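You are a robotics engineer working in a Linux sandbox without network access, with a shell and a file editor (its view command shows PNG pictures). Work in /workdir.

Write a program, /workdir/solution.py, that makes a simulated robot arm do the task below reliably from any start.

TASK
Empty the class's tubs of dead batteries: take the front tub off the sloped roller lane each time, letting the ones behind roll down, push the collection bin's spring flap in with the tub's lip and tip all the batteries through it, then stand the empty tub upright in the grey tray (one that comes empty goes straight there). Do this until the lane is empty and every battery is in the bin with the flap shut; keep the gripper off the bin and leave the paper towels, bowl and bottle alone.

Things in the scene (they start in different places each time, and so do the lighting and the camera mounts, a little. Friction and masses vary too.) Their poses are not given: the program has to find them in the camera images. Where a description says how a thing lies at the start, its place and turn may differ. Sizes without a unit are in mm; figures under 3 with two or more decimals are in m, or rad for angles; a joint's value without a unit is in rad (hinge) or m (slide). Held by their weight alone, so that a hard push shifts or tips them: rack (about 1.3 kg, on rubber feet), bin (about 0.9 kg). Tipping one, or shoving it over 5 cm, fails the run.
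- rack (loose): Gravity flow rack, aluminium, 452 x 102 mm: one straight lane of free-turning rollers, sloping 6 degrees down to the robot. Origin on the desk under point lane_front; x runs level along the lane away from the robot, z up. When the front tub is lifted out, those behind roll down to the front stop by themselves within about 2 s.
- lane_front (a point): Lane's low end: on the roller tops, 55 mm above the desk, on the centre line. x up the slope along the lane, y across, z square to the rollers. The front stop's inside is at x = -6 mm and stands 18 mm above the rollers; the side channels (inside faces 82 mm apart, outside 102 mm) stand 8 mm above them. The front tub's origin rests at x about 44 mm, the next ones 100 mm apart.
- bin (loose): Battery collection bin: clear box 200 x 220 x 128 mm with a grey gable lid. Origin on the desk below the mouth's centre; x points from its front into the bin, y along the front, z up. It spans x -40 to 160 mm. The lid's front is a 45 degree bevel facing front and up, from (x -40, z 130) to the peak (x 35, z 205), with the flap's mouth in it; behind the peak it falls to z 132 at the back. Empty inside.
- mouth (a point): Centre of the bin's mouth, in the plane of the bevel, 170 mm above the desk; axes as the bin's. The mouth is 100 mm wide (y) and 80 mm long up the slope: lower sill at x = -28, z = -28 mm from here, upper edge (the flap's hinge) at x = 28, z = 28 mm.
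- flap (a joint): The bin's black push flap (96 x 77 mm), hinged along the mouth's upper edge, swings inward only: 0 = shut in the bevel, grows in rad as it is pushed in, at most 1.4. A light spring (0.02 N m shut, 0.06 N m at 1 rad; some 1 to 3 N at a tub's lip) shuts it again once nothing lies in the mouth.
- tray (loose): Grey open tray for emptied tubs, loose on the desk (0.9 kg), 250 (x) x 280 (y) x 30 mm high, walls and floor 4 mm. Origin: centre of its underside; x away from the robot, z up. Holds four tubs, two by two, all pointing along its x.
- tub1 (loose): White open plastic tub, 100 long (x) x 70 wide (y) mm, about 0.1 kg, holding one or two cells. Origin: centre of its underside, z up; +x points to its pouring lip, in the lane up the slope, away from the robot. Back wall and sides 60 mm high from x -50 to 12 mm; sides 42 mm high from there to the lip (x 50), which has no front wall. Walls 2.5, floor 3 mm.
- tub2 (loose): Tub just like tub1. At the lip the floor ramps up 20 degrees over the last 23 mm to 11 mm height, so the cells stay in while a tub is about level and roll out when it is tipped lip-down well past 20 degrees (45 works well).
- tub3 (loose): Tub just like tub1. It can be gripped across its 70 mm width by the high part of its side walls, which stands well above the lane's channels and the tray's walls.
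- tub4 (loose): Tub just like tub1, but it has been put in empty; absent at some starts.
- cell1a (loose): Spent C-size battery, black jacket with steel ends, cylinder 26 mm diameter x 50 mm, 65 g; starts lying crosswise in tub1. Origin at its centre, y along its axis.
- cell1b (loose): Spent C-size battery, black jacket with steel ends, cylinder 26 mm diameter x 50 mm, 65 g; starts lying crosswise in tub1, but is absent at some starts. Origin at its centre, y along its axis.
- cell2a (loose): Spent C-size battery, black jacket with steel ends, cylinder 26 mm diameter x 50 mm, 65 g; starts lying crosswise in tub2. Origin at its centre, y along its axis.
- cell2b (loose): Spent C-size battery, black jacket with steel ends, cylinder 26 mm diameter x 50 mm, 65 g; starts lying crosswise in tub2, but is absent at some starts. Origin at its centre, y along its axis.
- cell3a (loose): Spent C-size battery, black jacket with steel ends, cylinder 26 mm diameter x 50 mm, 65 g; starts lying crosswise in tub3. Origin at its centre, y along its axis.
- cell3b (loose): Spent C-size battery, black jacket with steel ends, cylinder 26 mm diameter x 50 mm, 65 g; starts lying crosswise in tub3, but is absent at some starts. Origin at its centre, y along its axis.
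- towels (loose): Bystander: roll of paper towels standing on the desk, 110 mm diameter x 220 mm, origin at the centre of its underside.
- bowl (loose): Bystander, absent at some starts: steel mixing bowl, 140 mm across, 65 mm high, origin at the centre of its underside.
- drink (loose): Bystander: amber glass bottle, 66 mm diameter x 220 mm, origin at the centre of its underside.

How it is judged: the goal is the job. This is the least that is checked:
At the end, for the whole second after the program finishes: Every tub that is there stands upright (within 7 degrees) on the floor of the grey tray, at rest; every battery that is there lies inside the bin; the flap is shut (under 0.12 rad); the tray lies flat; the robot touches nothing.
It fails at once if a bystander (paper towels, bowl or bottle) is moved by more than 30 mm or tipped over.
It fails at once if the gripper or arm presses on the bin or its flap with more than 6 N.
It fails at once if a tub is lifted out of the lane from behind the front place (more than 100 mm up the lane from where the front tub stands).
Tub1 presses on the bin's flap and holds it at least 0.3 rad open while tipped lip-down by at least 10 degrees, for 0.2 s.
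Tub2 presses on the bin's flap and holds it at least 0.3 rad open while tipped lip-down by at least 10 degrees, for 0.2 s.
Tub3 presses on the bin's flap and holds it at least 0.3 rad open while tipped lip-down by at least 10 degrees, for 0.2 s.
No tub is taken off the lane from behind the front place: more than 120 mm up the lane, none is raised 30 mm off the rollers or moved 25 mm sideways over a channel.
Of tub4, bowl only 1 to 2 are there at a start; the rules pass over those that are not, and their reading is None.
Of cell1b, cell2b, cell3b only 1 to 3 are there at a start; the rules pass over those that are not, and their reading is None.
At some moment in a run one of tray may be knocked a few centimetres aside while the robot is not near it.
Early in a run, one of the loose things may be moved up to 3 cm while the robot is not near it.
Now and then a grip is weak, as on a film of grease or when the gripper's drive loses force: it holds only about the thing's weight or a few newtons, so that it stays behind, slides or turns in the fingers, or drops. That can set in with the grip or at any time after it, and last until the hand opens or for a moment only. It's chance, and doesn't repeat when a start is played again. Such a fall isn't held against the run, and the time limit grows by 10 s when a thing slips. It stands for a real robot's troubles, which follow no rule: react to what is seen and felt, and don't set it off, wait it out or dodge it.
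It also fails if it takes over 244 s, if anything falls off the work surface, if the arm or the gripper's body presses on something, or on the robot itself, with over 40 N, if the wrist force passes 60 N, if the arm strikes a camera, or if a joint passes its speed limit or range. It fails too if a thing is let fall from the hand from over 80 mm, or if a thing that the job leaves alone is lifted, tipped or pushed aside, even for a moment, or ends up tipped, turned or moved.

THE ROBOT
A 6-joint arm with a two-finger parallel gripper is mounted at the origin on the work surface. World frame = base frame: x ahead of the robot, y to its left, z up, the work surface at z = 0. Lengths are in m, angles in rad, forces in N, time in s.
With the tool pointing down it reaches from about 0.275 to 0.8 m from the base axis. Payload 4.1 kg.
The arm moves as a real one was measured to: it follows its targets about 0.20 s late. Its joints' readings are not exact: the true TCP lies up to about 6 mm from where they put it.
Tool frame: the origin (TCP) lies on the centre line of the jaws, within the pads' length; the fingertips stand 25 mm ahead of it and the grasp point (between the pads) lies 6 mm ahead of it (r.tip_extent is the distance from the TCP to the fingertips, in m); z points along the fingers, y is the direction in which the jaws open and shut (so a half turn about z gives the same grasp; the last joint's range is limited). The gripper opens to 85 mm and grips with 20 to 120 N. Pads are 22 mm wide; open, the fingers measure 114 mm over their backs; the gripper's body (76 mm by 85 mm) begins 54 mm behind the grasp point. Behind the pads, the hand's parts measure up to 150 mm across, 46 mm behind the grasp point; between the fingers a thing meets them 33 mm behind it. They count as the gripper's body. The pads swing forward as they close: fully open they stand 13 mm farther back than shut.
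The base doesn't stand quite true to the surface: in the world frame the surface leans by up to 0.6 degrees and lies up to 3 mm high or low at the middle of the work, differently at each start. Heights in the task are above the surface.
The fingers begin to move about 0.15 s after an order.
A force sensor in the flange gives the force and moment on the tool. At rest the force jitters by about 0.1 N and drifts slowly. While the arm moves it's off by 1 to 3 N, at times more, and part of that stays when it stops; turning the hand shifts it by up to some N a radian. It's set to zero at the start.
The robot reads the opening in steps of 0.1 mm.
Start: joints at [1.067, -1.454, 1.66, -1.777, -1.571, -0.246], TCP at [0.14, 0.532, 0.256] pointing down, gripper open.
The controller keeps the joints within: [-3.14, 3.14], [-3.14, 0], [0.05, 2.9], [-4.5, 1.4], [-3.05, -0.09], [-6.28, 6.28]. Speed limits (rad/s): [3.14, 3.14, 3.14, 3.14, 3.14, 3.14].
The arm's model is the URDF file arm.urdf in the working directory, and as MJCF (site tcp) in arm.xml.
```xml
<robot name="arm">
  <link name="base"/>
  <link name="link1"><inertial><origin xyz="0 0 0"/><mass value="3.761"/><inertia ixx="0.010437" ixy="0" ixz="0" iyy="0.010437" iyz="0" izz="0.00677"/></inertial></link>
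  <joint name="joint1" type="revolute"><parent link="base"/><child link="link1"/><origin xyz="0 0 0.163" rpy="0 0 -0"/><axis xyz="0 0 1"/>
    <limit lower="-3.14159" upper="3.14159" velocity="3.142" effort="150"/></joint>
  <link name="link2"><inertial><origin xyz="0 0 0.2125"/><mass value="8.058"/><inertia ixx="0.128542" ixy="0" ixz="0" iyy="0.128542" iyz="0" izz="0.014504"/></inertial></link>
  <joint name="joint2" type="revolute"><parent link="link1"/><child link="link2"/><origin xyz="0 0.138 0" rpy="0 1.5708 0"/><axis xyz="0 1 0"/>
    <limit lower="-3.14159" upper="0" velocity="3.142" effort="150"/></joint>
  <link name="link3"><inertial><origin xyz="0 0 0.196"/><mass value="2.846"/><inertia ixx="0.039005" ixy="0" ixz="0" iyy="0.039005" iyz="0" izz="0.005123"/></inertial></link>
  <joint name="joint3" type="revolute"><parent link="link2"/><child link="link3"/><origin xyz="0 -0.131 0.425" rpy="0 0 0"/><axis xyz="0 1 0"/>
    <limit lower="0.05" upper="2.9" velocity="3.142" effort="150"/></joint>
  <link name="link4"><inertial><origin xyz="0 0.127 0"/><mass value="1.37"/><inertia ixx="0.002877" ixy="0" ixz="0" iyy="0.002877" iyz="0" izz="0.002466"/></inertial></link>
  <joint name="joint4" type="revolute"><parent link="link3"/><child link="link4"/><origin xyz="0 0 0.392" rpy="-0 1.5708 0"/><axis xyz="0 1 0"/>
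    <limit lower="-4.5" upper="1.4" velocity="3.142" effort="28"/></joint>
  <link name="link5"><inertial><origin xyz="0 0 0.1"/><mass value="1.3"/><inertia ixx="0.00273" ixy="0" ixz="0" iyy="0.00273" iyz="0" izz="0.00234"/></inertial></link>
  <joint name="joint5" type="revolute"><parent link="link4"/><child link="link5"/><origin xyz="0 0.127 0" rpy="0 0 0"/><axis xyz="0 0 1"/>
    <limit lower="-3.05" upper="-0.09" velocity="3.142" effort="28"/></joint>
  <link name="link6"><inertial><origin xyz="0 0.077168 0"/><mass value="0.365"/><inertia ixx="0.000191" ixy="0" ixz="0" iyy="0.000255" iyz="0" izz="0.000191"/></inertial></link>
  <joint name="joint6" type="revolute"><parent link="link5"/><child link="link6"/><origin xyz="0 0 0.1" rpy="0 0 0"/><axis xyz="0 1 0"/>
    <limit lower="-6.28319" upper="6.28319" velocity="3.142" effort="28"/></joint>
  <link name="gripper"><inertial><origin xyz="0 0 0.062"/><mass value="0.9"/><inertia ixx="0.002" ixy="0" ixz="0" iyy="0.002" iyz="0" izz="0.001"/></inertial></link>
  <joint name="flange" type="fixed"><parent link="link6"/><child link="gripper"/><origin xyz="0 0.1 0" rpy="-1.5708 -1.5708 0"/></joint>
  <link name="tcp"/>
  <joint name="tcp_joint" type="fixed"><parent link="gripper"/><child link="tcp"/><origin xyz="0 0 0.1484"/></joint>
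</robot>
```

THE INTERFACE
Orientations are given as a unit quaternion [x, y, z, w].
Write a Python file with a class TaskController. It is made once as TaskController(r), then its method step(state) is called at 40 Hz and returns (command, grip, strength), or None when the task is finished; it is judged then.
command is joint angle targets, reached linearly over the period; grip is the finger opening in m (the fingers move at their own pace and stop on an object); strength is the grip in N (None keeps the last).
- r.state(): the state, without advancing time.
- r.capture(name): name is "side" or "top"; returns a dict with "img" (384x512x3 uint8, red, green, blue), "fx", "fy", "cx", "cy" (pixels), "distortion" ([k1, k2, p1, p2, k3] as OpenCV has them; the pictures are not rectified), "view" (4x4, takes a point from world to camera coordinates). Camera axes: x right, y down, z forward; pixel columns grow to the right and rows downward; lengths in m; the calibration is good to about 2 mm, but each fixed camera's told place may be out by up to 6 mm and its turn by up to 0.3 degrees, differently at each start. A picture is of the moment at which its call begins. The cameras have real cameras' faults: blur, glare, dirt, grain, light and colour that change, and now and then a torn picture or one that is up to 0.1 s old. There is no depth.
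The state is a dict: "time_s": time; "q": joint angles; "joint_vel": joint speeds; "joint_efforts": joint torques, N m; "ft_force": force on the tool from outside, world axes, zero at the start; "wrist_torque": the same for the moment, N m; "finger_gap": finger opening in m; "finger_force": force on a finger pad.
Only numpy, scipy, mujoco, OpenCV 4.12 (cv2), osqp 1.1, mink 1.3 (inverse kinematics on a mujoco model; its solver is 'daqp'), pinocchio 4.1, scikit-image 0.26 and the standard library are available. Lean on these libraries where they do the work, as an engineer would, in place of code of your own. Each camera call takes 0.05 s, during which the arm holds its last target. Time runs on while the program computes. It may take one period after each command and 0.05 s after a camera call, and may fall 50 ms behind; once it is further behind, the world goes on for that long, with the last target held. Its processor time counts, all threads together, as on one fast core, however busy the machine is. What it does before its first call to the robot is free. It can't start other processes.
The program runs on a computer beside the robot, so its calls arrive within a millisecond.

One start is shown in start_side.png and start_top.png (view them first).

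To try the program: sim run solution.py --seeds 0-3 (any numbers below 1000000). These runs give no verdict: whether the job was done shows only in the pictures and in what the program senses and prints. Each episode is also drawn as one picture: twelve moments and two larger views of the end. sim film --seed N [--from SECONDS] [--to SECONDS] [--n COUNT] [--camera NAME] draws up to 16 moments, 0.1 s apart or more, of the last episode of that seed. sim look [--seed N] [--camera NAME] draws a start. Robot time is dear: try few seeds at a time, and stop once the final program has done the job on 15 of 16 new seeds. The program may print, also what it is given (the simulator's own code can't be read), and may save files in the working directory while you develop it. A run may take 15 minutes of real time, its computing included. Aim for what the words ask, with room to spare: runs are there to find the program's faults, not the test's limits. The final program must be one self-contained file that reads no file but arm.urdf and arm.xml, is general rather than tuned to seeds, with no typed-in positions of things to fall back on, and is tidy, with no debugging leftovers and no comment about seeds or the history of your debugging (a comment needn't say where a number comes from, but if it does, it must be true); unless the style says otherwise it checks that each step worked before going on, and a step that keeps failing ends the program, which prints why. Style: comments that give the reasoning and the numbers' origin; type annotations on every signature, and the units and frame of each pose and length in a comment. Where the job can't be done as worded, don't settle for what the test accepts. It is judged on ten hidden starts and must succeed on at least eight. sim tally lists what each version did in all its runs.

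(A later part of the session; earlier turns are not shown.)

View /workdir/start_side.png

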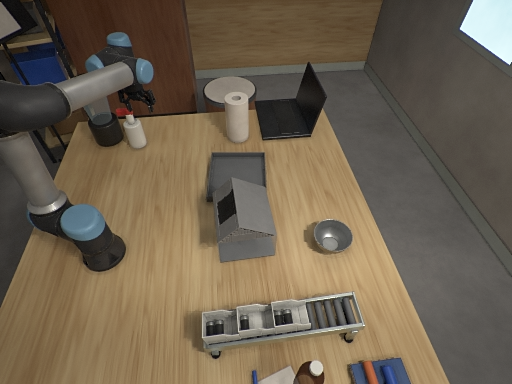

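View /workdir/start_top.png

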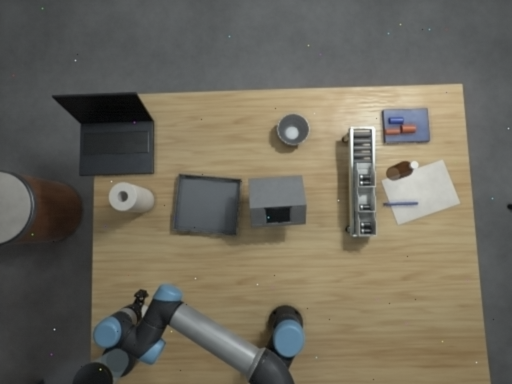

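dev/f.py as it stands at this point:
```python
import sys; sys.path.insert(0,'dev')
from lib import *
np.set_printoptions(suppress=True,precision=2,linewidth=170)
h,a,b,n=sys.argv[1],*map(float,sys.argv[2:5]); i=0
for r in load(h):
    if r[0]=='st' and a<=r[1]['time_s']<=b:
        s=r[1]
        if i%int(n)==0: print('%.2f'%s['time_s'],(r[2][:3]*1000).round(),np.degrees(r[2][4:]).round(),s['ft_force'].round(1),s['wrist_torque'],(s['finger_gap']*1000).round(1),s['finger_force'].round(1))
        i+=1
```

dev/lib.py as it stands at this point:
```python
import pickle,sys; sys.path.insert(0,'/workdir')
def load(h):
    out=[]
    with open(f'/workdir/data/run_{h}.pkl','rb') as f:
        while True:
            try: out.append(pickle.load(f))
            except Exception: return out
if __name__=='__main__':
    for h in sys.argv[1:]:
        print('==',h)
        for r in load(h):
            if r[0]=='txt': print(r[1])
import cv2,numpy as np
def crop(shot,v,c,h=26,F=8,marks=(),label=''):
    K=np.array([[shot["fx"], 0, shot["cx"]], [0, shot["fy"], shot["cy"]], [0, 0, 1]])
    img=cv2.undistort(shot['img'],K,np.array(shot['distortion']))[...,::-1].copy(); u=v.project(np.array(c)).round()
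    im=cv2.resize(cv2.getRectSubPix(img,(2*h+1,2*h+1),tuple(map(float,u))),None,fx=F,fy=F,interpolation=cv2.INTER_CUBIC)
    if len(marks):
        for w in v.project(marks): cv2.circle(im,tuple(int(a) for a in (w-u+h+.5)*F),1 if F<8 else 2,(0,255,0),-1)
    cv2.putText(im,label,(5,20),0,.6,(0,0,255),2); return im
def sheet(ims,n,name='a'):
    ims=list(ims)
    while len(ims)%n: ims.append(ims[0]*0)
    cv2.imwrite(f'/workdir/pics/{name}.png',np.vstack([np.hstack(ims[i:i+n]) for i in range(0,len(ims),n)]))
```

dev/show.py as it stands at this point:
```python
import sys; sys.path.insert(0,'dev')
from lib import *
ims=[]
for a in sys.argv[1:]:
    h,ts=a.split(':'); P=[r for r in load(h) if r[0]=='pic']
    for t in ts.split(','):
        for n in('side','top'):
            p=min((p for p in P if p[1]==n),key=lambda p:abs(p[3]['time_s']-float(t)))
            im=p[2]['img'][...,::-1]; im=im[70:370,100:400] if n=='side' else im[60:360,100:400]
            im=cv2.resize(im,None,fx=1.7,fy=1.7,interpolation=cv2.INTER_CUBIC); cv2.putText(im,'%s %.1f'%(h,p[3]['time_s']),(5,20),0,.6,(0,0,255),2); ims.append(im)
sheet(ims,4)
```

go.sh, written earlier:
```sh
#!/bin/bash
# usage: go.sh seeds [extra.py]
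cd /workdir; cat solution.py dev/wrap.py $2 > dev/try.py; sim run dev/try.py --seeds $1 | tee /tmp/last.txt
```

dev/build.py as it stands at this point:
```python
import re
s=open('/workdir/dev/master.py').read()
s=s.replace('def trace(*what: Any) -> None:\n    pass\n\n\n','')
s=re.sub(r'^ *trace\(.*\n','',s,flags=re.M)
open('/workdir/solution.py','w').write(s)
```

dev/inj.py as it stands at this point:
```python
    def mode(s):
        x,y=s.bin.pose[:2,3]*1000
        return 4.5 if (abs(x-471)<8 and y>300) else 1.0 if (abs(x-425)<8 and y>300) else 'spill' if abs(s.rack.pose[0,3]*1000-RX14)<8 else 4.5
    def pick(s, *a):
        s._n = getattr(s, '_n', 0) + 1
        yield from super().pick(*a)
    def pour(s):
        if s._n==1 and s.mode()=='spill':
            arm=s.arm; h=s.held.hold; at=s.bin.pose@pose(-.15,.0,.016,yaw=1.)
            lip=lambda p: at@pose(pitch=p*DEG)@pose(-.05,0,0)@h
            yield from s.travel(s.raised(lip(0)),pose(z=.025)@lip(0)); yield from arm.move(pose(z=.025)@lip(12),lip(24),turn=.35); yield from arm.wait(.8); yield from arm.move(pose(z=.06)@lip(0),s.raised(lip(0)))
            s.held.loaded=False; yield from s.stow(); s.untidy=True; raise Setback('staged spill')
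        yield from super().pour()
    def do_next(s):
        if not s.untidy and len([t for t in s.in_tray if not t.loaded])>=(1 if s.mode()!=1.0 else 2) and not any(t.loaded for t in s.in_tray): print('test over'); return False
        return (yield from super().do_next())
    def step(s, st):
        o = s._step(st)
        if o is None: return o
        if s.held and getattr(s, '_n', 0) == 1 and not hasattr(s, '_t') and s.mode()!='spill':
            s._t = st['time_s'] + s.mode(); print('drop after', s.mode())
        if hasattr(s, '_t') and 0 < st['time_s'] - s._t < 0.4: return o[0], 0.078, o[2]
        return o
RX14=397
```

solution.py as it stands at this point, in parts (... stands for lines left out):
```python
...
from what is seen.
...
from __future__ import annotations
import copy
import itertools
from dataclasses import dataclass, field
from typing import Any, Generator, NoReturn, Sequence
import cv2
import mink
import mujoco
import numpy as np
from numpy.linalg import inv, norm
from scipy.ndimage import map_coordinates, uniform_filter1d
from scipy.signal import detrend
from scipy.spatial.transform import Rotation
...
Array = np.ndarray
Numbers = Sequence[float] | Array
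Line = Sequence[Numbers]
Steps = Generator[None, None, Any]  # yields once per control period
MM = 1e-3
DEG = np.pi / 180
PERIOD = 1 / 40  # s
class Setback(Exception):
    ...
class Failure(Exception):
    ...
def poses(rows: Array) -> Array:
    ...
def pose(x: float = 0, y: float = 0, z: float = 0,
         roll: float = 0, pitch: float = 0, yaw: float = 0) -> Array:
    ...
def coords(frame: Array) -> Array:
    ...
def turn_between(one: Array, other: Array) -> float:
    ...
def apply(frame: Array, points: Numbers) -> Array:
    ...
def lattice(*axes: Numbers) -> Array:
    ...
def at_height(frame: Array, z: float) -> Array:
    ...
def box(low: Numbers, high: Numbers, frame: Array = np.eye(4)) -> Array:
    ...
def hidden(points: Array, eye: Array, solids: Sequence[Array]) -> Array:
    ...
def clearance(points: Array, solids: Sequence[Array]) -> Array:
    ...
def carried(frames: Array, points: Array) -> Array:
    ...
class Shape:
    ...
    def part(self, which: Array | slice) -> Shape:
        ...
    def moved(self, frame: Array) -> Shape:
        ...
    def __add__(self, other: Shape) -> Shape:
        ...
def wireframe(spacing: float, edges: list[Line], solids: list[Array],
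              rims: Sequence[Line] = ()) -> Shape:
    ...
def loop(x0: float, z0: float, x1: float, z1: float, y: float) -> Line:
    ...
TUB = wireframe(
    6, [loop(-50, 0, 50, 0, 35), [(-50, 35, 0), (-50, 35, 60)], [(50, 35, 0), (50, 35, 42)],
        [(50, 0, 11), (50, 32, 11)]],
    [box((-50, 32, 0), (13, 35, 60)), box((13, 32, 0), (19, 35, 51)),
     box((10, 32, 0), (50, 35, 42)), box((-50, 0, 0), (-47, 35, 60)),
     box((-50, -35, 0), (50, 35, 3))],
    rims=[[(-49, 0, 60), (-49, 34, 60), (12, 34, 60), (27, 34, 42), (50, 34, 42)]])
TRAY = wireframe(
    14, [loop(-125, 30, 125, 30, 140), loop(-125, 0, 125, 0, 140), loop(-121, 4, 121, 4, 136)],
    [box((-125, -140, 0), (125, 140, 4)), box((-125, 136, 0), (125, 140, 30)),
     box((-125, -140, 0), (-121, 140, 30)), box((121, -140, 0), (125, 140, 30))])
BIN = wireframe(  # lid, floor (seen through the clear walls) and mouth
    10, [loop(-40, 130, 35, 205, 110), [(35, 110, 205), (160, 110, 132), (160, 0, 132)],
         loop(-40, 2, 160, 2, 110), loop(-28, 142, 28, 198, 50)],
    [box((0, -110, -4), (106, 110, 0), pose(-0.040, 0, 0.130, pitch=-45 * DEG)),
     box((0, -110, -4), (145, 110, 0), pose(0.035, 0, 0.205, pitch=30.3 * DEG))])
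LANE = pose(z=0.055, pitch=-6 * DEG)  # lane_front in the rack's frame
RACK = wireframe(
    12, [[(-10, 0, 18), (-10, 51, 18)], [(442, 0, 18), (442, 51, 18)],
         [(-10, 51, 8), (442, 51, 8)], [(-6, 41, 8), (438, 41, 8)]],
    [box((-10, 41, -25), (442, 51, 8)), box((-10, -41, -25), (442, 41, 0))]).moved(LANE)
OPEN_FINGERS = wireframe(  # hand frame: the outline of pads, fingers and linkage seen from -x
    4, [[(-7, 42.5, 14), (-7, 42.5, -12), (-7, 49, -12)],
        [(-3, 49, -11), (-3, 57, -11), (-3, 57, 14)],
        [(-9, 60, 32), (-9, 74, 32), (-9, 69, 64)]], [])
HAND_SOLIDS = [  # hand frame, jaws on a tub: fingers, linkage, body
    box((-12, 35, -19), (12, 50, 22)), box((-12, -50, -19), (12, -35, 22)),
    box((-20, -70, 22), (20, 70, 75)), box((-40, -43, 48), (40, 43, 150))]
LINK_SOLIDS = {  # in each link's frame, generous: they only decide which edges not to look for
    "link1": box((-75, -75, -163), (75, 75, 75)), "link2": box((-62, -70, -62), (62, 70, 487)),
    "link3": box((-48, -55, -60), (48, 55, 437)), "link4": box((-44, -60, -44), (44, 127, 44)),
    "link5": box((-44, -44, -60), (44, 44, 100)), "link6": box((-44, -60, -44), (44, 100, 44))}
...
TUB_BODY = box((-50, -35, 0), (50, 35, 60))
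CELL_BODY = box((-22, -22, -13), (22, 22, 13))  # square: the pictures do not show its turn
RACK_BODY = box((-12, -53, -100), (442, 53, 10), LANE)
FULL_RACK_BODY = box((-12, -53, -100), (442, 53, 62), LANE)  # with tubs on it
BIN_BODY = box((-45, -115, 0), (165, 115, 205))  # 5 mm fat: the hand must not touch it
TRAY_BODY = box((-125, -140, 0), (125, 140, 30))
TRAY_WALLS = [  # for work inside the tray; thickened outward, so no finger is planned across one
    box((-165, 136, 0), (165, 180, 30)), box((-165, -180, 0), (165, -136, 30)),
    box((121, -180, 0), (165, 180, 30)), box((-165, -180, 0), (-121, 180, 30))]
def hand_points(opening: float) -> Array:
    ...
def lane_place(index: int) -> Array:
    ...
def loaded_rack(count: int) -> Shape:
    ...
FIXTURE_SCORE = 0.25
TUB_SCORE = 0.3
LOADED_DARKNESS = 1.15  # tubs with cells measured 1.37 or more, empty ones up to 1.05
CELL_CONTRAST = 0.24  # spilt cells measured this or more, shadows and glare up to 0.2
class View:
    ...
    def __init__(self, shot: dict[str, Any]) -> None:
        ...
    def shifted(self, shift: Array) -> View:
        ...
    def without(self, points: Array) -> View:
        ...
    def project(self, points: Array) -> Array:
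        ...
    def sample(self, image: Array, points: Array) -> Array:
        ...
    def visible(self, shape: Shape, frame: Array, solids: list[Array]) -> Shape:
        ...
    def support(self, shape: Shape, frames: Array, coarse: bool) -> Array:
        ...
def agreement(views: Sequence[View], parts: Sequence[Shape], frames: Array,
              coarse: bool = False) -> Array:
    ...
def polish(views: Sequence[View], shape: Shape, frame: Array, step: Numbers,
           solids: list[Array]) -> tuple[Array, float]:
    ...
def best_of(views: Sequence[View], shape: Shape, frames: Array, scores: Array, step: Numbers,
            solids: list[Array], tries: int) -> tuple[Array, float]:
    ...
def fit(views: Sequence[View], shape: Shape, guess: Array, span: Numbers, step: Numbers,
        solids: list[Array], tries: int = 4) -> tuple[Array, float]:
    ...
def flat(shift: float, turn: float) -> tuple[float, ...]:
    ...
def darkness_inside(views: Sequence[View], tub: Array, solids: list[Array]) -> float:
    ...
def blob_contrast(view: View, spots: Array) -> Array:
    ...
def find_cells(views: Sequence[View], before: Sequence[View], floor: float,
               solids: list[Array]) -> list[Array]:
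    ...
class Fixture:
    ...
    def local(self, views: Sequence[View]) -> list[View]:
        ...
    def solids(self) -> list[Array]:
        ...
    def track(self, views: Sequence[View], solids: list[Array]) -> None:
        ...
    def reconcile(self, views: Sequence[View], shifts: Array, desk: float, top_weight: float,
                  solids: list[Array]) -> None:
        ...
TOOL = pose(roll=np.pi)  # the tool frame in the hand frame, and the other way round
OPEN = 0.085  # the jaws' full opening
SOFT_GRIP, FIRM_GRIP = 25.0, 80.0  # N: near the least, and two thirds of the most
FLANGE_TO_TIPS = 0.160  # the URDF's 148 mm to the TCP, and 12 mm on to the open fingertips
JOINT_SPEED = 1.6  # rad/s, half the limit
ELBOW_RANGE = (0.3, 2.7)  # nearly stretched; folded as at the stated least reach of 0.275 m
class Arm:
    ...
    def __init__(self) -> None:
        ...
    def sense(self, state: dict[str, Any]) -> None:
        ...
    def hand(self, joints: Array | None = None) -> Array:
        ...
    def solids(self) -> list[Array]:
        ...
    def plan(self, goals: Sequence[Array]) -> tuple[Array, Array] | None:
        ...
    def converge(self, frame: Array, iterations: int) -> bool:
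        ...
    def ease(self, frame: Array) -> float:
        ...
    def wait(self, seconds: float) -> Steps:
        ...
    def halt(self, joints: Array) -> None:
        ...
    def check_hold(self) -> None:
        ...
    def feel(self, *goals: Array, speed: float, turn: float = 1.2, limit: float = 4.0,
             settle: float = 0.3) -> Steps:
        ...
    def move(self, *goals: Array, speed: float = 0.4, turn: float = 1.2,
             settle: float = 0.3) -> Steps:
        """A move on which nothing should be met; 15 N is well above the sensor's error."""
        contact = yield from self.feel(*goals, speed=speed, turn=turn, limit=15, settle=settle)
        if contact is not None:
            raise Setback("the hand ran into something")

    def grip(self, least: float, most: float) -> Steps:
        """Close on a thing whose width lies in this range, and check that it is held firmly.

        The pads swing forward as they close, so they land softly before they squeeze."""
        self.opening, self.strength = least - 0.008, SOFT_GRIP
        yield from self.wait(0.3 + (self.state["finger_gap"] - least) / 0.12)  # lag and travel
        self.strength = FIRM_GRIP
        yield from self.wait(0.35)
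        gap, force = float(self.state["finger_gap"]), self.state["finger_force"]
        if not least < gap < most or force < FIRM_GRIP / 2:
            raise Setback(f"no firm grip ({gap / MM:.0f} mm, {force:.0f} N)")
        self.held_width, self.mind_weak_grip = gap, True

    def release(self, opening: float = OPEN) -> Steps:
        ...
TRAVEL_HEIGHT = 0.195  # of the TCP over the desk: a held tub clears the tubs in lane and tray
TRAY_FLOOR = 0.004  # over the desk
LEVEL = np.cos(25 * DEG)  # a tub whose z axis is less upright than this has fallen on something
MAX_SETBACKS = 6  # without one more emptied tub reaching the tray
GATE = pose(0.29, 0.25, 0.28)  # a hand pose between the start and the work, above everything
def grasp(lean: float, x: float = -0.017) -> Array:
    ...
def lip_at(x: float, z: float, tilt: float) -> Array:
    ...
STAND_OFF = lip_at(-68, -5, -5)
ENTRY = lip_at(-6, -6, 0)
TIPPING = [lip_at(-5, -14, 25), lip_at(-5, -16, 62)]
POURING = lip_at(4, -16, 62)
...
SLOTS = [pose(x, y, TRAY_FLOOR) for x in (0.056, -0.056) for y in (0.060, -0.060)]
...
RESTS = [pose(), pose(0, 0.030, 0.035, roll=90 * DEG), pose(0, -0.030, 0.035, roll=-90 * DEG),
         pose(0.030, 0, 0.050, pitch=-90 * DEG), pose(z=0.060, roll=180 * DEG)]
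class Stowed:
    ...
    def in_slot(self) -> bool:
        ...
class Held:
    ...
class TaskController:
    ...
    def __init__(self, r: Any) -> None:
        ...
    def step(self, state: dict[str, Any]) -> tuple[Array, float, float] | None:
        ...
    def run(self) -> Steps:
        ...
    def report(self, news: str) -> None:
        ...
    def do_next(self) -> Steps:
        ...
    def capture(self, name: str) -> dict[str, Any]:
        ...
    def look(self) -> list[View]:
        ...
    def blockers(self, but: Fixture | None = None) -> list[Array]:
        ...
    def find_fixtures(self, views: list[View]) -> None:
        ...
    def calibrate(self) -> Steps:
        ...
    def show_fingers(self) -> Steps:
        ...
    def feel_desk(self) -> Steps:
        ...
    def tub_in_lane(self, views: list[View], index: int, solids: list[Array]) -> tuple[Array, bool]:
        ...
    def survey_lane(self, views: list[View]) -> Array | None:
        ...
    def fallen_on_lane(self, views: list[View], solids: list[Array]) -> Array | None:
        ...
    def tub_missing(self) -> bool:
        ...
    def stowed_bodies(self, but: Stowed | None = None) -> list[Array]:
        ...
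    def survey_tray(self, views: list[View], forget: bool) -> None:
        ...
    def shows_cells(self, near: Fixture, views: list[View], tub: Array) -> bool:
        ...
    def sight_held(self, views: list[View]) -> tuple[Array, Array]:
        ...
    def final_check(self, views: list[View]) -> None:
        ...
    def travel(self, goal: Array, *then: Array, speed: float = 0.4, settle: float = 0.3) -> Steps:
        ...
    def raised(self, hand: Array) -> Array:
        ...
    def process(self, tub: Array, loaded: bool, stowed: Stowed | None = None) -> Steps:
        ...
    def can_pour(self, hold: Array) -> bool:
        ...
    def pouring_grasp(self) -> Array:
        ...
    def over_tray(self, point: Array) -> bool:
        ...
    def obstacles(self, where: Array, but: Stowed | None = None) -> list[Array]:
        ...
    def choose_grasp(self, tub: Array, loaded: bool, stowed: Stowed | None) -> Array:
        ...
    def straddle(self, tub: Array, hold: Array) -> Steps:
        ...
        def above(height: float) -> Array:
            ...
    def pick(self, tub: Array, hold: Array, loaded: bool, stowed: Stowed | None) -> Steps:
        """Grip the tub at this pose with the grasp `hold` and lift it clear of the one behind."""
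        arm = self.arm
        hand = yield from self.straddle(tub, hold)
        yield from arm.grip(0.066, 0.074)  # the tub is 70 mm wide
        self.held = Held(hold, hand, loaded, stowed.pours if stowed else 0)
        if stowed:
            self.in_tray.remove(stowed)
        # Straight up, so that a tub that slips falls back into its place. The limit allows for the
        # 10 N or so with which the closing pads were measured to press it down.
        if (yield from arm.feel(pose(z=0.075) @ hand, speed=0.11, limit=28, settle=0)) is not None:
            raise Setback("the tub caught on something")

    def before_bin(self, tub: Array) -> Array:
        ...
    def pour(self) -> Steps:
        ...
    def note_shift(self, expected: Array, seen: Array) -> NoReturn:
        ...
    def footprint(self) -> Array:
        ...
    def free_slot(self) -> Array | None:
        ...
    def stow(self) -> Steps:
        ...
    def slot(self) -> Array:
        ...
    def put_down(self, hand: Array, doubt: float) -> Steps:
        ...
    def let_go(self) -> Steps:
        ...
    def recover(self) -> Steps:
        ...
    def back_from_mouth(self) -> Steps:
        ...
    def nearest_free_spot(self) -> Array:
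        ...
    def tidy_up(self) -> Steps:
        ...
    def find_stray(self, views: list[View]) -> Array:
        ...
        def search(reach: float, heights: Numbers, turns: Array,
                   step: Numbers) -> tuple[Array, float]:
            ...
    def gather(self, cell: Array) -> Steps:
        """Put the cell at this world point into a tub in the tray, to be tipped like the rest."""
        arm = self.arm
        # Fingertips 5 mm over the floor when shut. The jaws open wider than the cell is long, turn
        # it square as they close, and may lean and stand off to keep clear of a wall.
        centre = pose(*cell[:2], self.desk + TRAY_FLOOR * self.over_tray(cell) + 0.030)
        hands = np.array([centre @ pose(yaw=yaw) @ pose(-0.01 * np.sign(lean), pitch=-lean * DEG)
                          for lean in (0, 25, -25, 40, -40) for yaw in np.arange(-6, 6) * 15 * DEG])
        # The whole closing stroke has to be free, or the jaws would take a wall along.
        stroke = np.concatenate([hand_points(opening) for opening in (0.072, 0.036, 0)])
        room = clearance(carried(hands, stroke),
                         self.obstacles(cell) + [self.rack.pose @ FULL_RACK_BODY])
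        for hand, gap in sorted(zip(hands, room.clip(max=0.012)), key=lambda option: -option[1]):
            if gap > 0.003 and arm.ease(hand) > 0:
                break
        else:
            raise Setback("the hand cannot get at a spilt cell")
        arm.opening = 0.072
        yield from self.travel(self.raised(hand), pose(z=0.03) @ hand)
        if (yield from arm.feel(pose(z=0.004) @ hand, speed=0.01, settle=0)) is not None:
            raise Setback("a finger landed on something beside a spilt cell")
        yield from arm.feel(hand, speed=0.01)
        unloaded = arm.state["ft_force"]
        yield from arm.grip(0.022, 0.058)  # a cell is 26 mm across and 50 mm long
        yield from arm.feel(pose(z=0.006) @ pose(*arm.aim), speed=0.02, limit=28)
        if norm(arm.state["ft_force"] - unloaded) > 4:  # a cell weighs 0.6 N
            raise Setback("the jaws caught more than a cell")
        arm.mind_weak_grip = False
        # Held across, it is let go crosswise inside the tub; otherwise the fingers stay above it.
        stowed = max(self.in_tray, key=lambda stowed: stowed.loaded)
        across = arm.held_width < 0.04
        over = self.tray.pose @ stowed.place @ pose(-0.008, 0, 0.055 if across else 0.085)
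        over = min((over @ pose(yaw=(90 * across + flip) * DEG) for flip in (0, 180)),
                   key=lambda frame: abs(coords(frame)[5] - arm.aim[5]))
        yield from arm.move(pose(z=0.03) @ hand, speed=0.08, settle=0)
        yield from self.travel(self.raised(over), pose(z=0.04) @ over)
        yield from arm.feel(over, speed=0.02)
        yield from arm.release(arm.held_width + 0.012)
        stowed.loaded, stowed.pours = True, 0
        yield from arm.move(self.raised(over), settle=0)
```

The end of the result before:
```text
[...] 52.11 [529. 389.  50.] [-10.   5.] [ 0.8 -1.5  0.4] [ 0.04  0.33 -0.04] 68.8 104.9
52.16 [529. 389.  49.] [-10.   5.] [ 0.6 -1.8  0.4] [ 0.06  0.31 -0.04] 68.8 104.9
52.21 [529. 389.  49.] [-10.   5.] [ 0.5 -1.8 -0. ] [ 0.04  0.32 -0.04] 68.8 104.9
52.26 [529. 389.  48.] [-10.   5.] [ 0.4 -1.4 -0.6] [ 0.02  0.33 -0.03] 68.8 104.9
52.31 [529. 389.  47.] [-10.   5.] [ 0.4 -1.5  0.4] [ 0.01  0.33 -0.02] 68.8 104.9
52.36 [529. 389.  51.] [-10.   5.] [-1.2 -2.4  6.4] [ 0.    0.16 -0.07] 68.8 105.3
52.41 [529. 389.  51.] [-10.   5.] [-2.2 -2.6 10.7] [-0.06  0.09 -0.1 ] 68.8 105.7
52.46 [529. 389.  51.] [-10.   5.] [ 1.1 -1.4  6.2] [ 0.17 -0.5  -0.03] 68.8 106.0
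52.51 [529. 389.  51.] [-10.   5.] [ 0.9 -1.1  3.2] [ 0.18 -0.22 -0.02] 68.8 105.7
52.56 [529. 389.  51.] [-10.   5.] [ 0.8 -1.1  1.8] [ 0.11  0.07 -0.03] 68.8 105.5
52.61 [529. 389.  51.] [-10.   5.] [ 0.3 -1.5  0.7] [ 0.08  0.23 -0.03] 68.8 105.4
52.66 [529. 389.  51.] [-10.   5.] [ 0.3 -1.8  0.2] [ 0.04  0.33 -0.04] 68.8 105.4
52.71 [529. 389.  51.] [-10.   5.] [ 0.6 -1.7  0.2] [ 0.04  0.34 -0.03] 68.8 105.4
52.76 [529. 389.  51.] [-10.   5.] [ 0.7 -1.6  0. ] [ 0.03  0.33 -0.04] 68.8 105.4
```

```bash
cd /workdir && export OMP_NUM_THREADS=1; python dev/f.py d2b82e 206.9 207.6 1 | cut -c1-100; cat > dev/ed3.py <<'E'
p='/workdir/dev/master.py'; s=open(p).read()
def R(a,b):
    global s
    assert s.count(a)==1,(s.count(a),a)
    s=s.replace(a,b)
R('''    def grip(self, least: float, most: float) -> Steps:
        """Close on a thing whose width lies in this range, and check that it is held firmly.

        The pads swing forward as they close, so they land softly before they squeeze."""
''','''    def grip(self, least: float, most: float) -> Steps:
        """Close on a thing whose width lies in this range, and check that it is held firmly.

        The pads swing forward as they close and press the thing down, so they land softly before
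        they squeeze. Returns that load on the wrist (N), which lifting will take off again."""
        unloaded = self.state["ft_force"]
''')
R('''        self.held_width, self.mind_weak_grip = gap, True
''','''        self.held_width, self.mind_weak_grip = gap, True
        return norm(self.state["ft_force"] - unloaded)
''')
R('''        yield from arm.grip(0.066, 0.074)''','''        load = yield from arm.grip(0.066, 0.074)''')
R('''        # Straight up, so that a tub that slips falls back into its place. The limit allows for the
        # 10 N or so with which the closing pads were measured to press it down.
        if (yield from arm.feel(pose(z=0.075) @ hand, speed=0.11, limit=28, settle=0)) is not None:''','''        # Straight up, so that a tub that slips falls back into its place.
        lifted = pose(z=0.075) @ hand
        if (yield from arm.feel(lifted, speed=0.11, limit=load + 15, settle=0)) is not None:''')
R('''        yield from arm.grip(0.022, 0.058)''','''        load = yield from arm.grip(0.022, 0.058)''')
R('speed=0.02, limit=28)','speed=0.02, limit=load + 6)')
open(p,'w').write(s)
E
python dev/ed3.py; python dev/build.py; awk 'length>100{print FILENAME": "FNR}' solution.py
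python - <<'E'
s=open('/workdir/dev/inj.py').read()
s=s.replace("return 4.5 if (abs(x-471)<8 and y>300) else 1.0 if (abs(x-425)<8 and y>300) else 'spill' if abs(s.rack.pose[0,3]*1000-RX14)<8 else 4.5","return 4.5 if abs(s.rack.pose[0,3]*1000-429)<8 else 'spill'")
s=s.replace("at=s.bin.pose@pose(-.15,.0,.016,yaw=1.)","at=s.tray.pose@pose(.02,-.05,.02,yaw=-.3)")
open('/workdir/dev/inj.py','w').write(s)
E
time dev/go.sh 13-15 dev/inj.py; for h in $(grep -oP '^\s+id \K\w+' /tmp/last.txt); do python dev/lib.py $h | grep -E "==|pick|landed|held|stray|cell|gather|floor|darkness"; done
```

```text
206.90 [380. -70.  49.] [-5.  4.] [ 2.   1.9 -0.3] [-0.01  0.19 -0.07] 69.1 90.1
206.93 [380. -70.  49.] [-5.  4.] [ 1.7  2.5 -0.7] [-0.    0.2  -0.06] 69.1 90.1
206.95 [380. -70.  49.] [-5.  4.] [ 1.9  2.6 -0.3] [-0.01  0.2  -0.07] 69.1 90.1
206.97 [380. -70.  48.] [-5.  4.] [ 1.4  2.4 -0.5] [-0.02  0.19 -0.07] 69.1 90.1
207.00 [380. -70.  48.] [-5.  4.] [ 1.7  2.3 -0.6] [ 0.    0.18 -0.06] 69.1 90.1
207.03 [380. -70.  48.] [-5.  4.] [ 1.6  2.7 -0.6] [-0.01  0.2  -0.07] 69.1 90.1
207.05 [380. -70.  47.] [-5.  4.] [ 1.8  2.6 -0.9] [-0.    0.17 -0.06] 69.1 90.1
207.07 [380. -70.  47.] [-5.  4.] [ 1.7  1.9 -1. ] [-0.02  0.17 -0.06] 69.1 90.1
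207.10 [380. -70.  47.] [-5.  4.] [ 1.6  1.8 -1.1] [-0.01  0.17 -0.05] 69.1 90.1
207.12 [380. -70.  46.] [-5.  4.] [-0.   2.1  0.3] [ 0.    0.23 -0.05] 69.1 90.2
207.15 [380. -70.  50.] [-5.  4.] [-3.7  4.  20.3] [0.78 0.97 0.05] 69.1 92.6
207.18 [380. -70.  50.] [-5.  4.] [-3.9  3.9 26.1] [1.16 1.13 0.06] 69.1 93.3
207.20 [380. -70.  50.] [-5.  4.] [-5.8  5.  33.8] [1.63 1.45 0.1 ] 69.1 94.3
207.22 [380. -70.  50.] [-5.  4.] [-4.5  4.6 30.1] [1.56 1.33 0.1 ] 69.1 94.1
207.25 [380. -70.  50.] [-5.  4.] [ 1.6  3.2 16.7] [ 0.76  0.09 -0.01] 69.1 92.6
207.28 [380. -70.  50.] [-5.  4.] [3.7 2.3 7.1] [ 0.07 -0.4  -0.12] 69.1 91.1
207.30 [380. -70.  50.] [-5.  4.] [3.1 1.9 4. ] [-0.01 -0.14 -0.09] 69.1 90.7
207.32 [380. -70.  50.] [-5.  4.] [3.3 2.2 0.9] [-0.02  0.04 -0.08] 69.1 90.4
207.35 [380. -70.  50.] [-5.  4.] [ 2.4  2.7 -0.9] [-0.01  0.18 -0.07] 69.1 90.1
207.38 [380. -70.  50.] [-5.  4.] [ 2.2  2.7 -1. ] [ 0.    0.18 -0.07] 69.1 90.1
207.40 [380. -70.  50.] [-5.  4.] [ 2.2  2.6 -1.1] [ 0.01  0.2  -0.07] 69.1 90.1
207.43 [380. -70.  50.] [-5.  4.] [ 2.   2.5 -1. ] [ 0.    0.18 -0.07] 69.1 90.1
207.45 [380. -70.  50.] [-5.  4.] [ 2.1  2.5 -0.7] [-0.01  0.18 -0.08] 69.1 90.1
207.47 [380. -70.  50.] [-5.  4.] [ 1.9  2.8 -0.9] [-0.    0.18 -0.07] 69.1 90.1
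207.50 [380. -70.  50.] [-5.  4.] [ 1.9  2.4 -1. ] [-0.01  0.18 -0.08] 69.1 90.1
207.53 [380. -70.  50.] [-5.  4.] [ 2.1  2.4 -1. ] [-0.01  0.18 -0.06] 69.1 90.1
207.55 [380. -70.  50.] [-5.  4.] [ 2.1  2.3 -0.8] [-0.01  0.18 -0.06] 69.1 90.1
207.57 [380. -70.  50.] [-5.  4.] [2.1 2.5 0.2] [ 0.01  0.15 -0.07] 71.4 0.0
207.60 [380. -70.  50.] [-5.  4.] [2.1 2.2 0. ] [ 0.    0.14 -0.06] 74.8 0.0
seed 13: ran (74.68 s, 3.67 s of it while the program computed)
  peaks (forces smoothed over 0.04 s; joint_speed as a share of its limit): {'wrist_N': 20.97, 'joint_speed': 0.5}
  printed:
    id b2102b
    31 s: staged spill; trying again.
    31 s: 1 of 4 tubs in the tray.
    37 s: the hand cannot get at a spilt cell; trying again.
    42 s: the hand cannot get at a spilt cell; trying again.
    73 s: 2 of 4 tubs in the tray.
    test over
    Done: the lane is empty, the tubs stand empty in the tray, the flap is shut.
seed 14: ran (74.86 s, 4.31 s of it while the program computed)
  peaks (forces smoothed over 0.04 s; joint_speed as a share of its limit): {'wrist_N': 22.27, 'joint_speed': 0.51}
  printed:
    id c05bab
    32 s: staged spill; trying again.
    32 s: 1 of 4 tubs in the tray.
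    39 s: the hand cannot get at a spilt cell; trying again.
    44 s: the hand cannot get at a spilt cell; trying again.
    74 s: 2 of 4 tubs in the tray.
    test over
    Done: the lane is empty, the tubs stand empty in the tray, the flap is shut.
seed 15: ran (75.41 s, 6.66 s of it while the program computed)
  peaks (forces smoothed over 0.04 s; joint_speed as a share of its limit): {'wrist_N': 36.12, 'joint_speed': 0.51}
  printed:
    /workdir/dev/try.py:1389: UserWarning: Gimbal lock detected. Setting third angle to zero since it is not possible to uniquely determine all angles.
      yield from super().pick(*a)
    id 97a513
    drop after 4.5
    23 s: the load slipped out of the fingers; trying again.
    47 s: 1 of 4 tubs in the tray.
    Stopped: a tub lies on its side or upside down, where it cannot be gripped.
seed 13 drawn, picture: /workdir/pics/film_54_13.png
seed 14 drawn, picture: /workdir/pics/film_54_14.png
seed 15 drawn, picture: /workdir/pics/film_54_15.png
3 run
== b2102b
12.0 pick [385.3 -335.7 59.8 -2.0 -104.7 -41.1] [-17.0 44.9 -174.5]
29.9 floor 0.99
35.0 cell [535.0 -57.0 13.3] 0.40 0.41
39.9 cell [535.0 -57.0 13.3] 0.44 0.41
44.9 cell [535.0 -57.0 13.3] 0.43 0.42
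49.5 darkness 0.34
49.5 pick [385.1 -337.1 59.9 -1.5 -104.7 -43.6] [-17.0 44.9 -174.5]
59.0 held [-6.5 0.7 -5.6] 1.15 0.57 0.60
66.8 held [-6.3 0.7 -3.4] 0.57 0.61 0.61
72.0 floor 26.58
== c05bab
11.7 pick [441.4 -216.4 58.9 0.6 -104.7 83.8] [-17.0 44.9 -174.5]
30.7 floor -1.04
35.9 cell [586.0 294.0 12.2] 0.36 0.36
41.8 cell [589.0 294.0 12.2] 0.36 0.36
47.0 cell [586.0 294.0 12.2] 0.36 0.36
51.2 darkness 0.03
51.2 pick [441.6 -216.1 58.8 0.0 -104.7 87.4] [-17.0 44.9 -174.5]
59.5 held [-2.6 -0.3 -2.2] 2.29 0.65 0.63
67.2 held [-3.2 -0.4 -2.7] 0.86 0.62 0.62
72.2 floor 24.80
== 97a513
12.7 pick [472.9 -229.5 53.8 -0.5 -104.7 -103.6] [-17.0 44.9 -174.5]
20.7 held [-2.1 -0.0 -5.4] 0.57 0.66 0.68
28.9 stray [498.8 4.9 44.1] [0.0 -0.0 100.0] 0.00 [33.2 31.4 34.4 48.8 32.9]
28.9 cell [154.0 42.0 7.1] 0.64 0.53
31.4 pick [498.8 4.9 44.1 -307.3 -1570.8] [-17.0 52.6 872.7]
45.3 floor 7.02
49.5 cell [154.0 42.0 7.1] 0.63 0.54
51.8 gather [163.7 39.4 24.1 -0.0 436.3 -261.8] 12.00
68.8 stray [358.3 366.3 29.1] [5.4 -99.9 -0.0] 0.00 [36.6 36.4 36.6 34.6 28.4 25.6]

real	4m50.442s
user	0m0.076s
sys	0m0.032s
```

```bash
cd /workdir && export OMP_NUM_THREADS=1; sim film --seed 15 --from 40 --to 70 --n 16; python dev/show.py 97a513:49.5,68.8; python dev/f.py 97a513 57 66 10 | cut -c1-110; python dev/lib.py 97a513 | tail -22
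```

View /workdir/pics/a.png

```text
picture: /workdir/pics/part_2_15.png
57.01 [164.  39.  24.] [ 25. -15.] [ 0.7 -2.1  0.1] [-0.15 -0.65 -0.08] 72.0 0.0
57.26 [164.  39.  24.] [ 25. -15.] [ 0.2 -2.1  1. ] [-0.14 -0.68 -0.08] 72.0 0.0
57.51 [164.  39.  24.] [ 25. -15.] [ 0.6 -1.8  0.6] [-0.16 -0.67 -0.07] 72.0 0.0
57.76 [164.  39.  24.] [ 25. -15.] [ 0.4 -1.7  0.5] [-0.14 -0.67 -0.07] 55.4 0.0
58.01 [164.  39.  24.] [ 25. -15.] [-1.1 -1.6 13. ] [ 0.38  1.11 -0.07] 50.0 24.0
58.26 [164.  39.  24.] [ 25. -15.] [-2.9  0.9 37.9] [ 1.87  4.17 -0.31] 47.6 76.9
58.51 [164.  39.  24.] [ 25. -15.] [-3.1  0.4 36. ] [ 1.75  3.95 -0.3 ] 47.6 77.1
58.76 [164.  39.  26.] [ 25. -15.] [-2.3  0.2 29.9] [ 1.46  3.22 -0.26] 47.6 77.9
59.01 [164.  39.  30.] [ 25. -15.] [ 0.3 -2.6 -1.1] [-0.18 -0.73 -0.09] 47.3 82.1
59.26 [164.  39.  30.] [ 25. -15.] [ 1.1 -2.3 -1.2] [-0.17 -0.72 -0.1 ] 47.3 82.1
59.51 [164.  39.  32.] [ 25. -15.] [ 1.3 -2.5 -1.1] [-0.16 -0.73 -0.09] 47.3 82.1
59.76 [164.  39.  50.] [ 25. -15.] [ 0.4 -2.  -2.1] [-0.18 -0.74 -0.08] 47.3 82.1
60.01 [164.  39.  54.] [ 25. -15.] [ 0.2 -3.  -0.4] [-0.16 -0.72 -0.1 ] 47.3 82.1
60.26 [164.  39.  82.] [ 25. -15.] [ 0.2 -1.4 -2.2] [-0.17 -0.78 -0.08] 47.3 82.1
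60.51 [172.  46. 160.] [ 25. -15.] [ 0.4 -2.3 -1.9] [-0.21 -0.78 -0.08] 47.3 82.1
60.76 [229.  89. 189.] [ 25. -15.] [-0.6 -3.7 -0.3] [-0.24 -0.5  -0.04] 47.3 82.1
61.01 [309. 149. 189.] [ 25. -15.] [-0.1 -1.7 -0.4] [-0.2  -0.69 -0.07] 47.3 82.1
61.26 [388. 210. 189.] [ 25. -15.] [-0.7 -3.6 -1.2] [-0.17 -0.75 -0.09] 47.3 82.1
61.51 [456. 281. 189.] [ 18. -10.] [ 0.3 -3.3  0. ] [-0.18 -0.79 -0.1 ] 47.3 82.1
61.76 [509. 358. 183.] [ 5. -1.] [ 0.5 -3.3 -0.9] [-0.03 -0.54 -0.11] 47.3 82.1
62.01 [531. 390. 140.] [0. 3.] [ 0.2 -0.7  1.2] [ 0.26 -0.27 -0.09] 47.3 82.1
62.26 [531. 391. 123.] [0. 3.] [ 1.2 -1.2 -0.2] [ 0.12 -0.05 -0.06] 47.3 82.2
62.51 [531. 391. 123.] [0. 3.] [ 0.4 -1.5  0.1] [ 0.07 -0.04 -0.04] 47.3 82.2
62.76 [531. 391. 122.] [0. 3.] [ 0.9 -2.5  0.2] [ 0.08 -0.03 -0.07] 47.3 82.2
63.01 [531. 391. 117.] [0. 3.] [ 0.2 -1.7  0.7] [ 0.07 -0.04 -0.04] 47.3 82.2
63.26 [531. 391. 112.] [0. 3.] [ 1.  -1.8 -0.2] [ 0.06 -0.01 -0.06] 47.3 82.2
63.51 [531. 391. 107.] [0. 3.] [ 1.2 -1.8  0.6] [ 0.08 -0.02 -0.06] 47.3 82.2
63.76 [531. 391. 102.] [0. 3.] [ 0.7 -1.5  0.2] [ 0.06 -0.03 -0.04] 47.3 82.2
64.01 [531. 391.  97.] [0. 3.] [ 1.  -1.9  1.4] [ 0.08 -0.05 -0.06] 47.3 82.2
64.26 [531. 391.  92.] [0. 3.] [ 0.7 -1.5  0.6] [ 0.06 -0.03 -0.03] 47.3 82.2
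64.51 [531. 391.  87.] [0. 3.] [ 0.3 -1.5 -0.1] [ 0.07 -0.03 -0.04] 47.3 82.2
64.76 [531. 391.  83.] [0. 3.] [ 0.3 -2.6 -0.1] [ 0.08 -0.02 -0.05] 47.3 82.2
65.01 [531. 391.  83.] [-0.  3.] [ 0.9 -2.1  0.8] [ 0.09 -0.05 -0.06] 47.3 82.2
65.26 [531. 391.  83.] [-0.  3.] [ 0.4 -2.2  1.3] [ 0.1  -0.06 -0.06] 47.3 82.2
65.51 [531. 391.  83.] [-0.  3.] [ 0.7 -1.8 -0.2] [ 0.08 -0.02 -0.05] 57.6 83.9
65.76 [531. 391.  90.] [-0.  3.] [ 0.9 -2.   0. ] [ 0.07 -0.01 -0.05] 57.8 83.9
41.4 tray [-0.3 2.4 -0.0] 0.58
41.4 hover [-4.8 -0.4 -3.6] 0.60
45.3 floor 7.02
49.5 bin [-0.5 -0.2 0.0] 0.56
49.5 tray [-0.6 -2.1 -0.0] 0.61
49.5 in tray [59.8 60.8 4.0 -20.0] 0.46
49.5 rack [-0.0 0.9 -2.5] 0.60
49.5 place 0.00 0.62 0.10
49.5 place 1.00 0.60 0.11
49.5 place 2.00 0.47 0.03
49.5 place 3.00 0.14 0.17
49.5 cell [154.0 42.0 7.1] 0.63 0.54
51.8 gather [163.7 39.4 24.1 -0.0 436.3 -261.8] 12.00
68.8 bin [0.3 0.3 -0.0] 0.56
68.8 tray [0.9 -0.0 -2.5] 0.61
68.8 in tray [68.8 64.3 4.0 -165.0] 0.06
68.8 rack [-0.0 -0.0] 0.60
68.8 place 0.00 0.63 0.10
68.8 place 1.00 0.60 0.11
68.8 place 2.00 0.47 0.03
68.8 place 3.00 0.13 0.17
68.8 stray [358.3 366.3 29.1] [5.4 -99.9 -0.0] 0.00 [36.6 36.4 36.6 34.6 28.4 25.6]
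```

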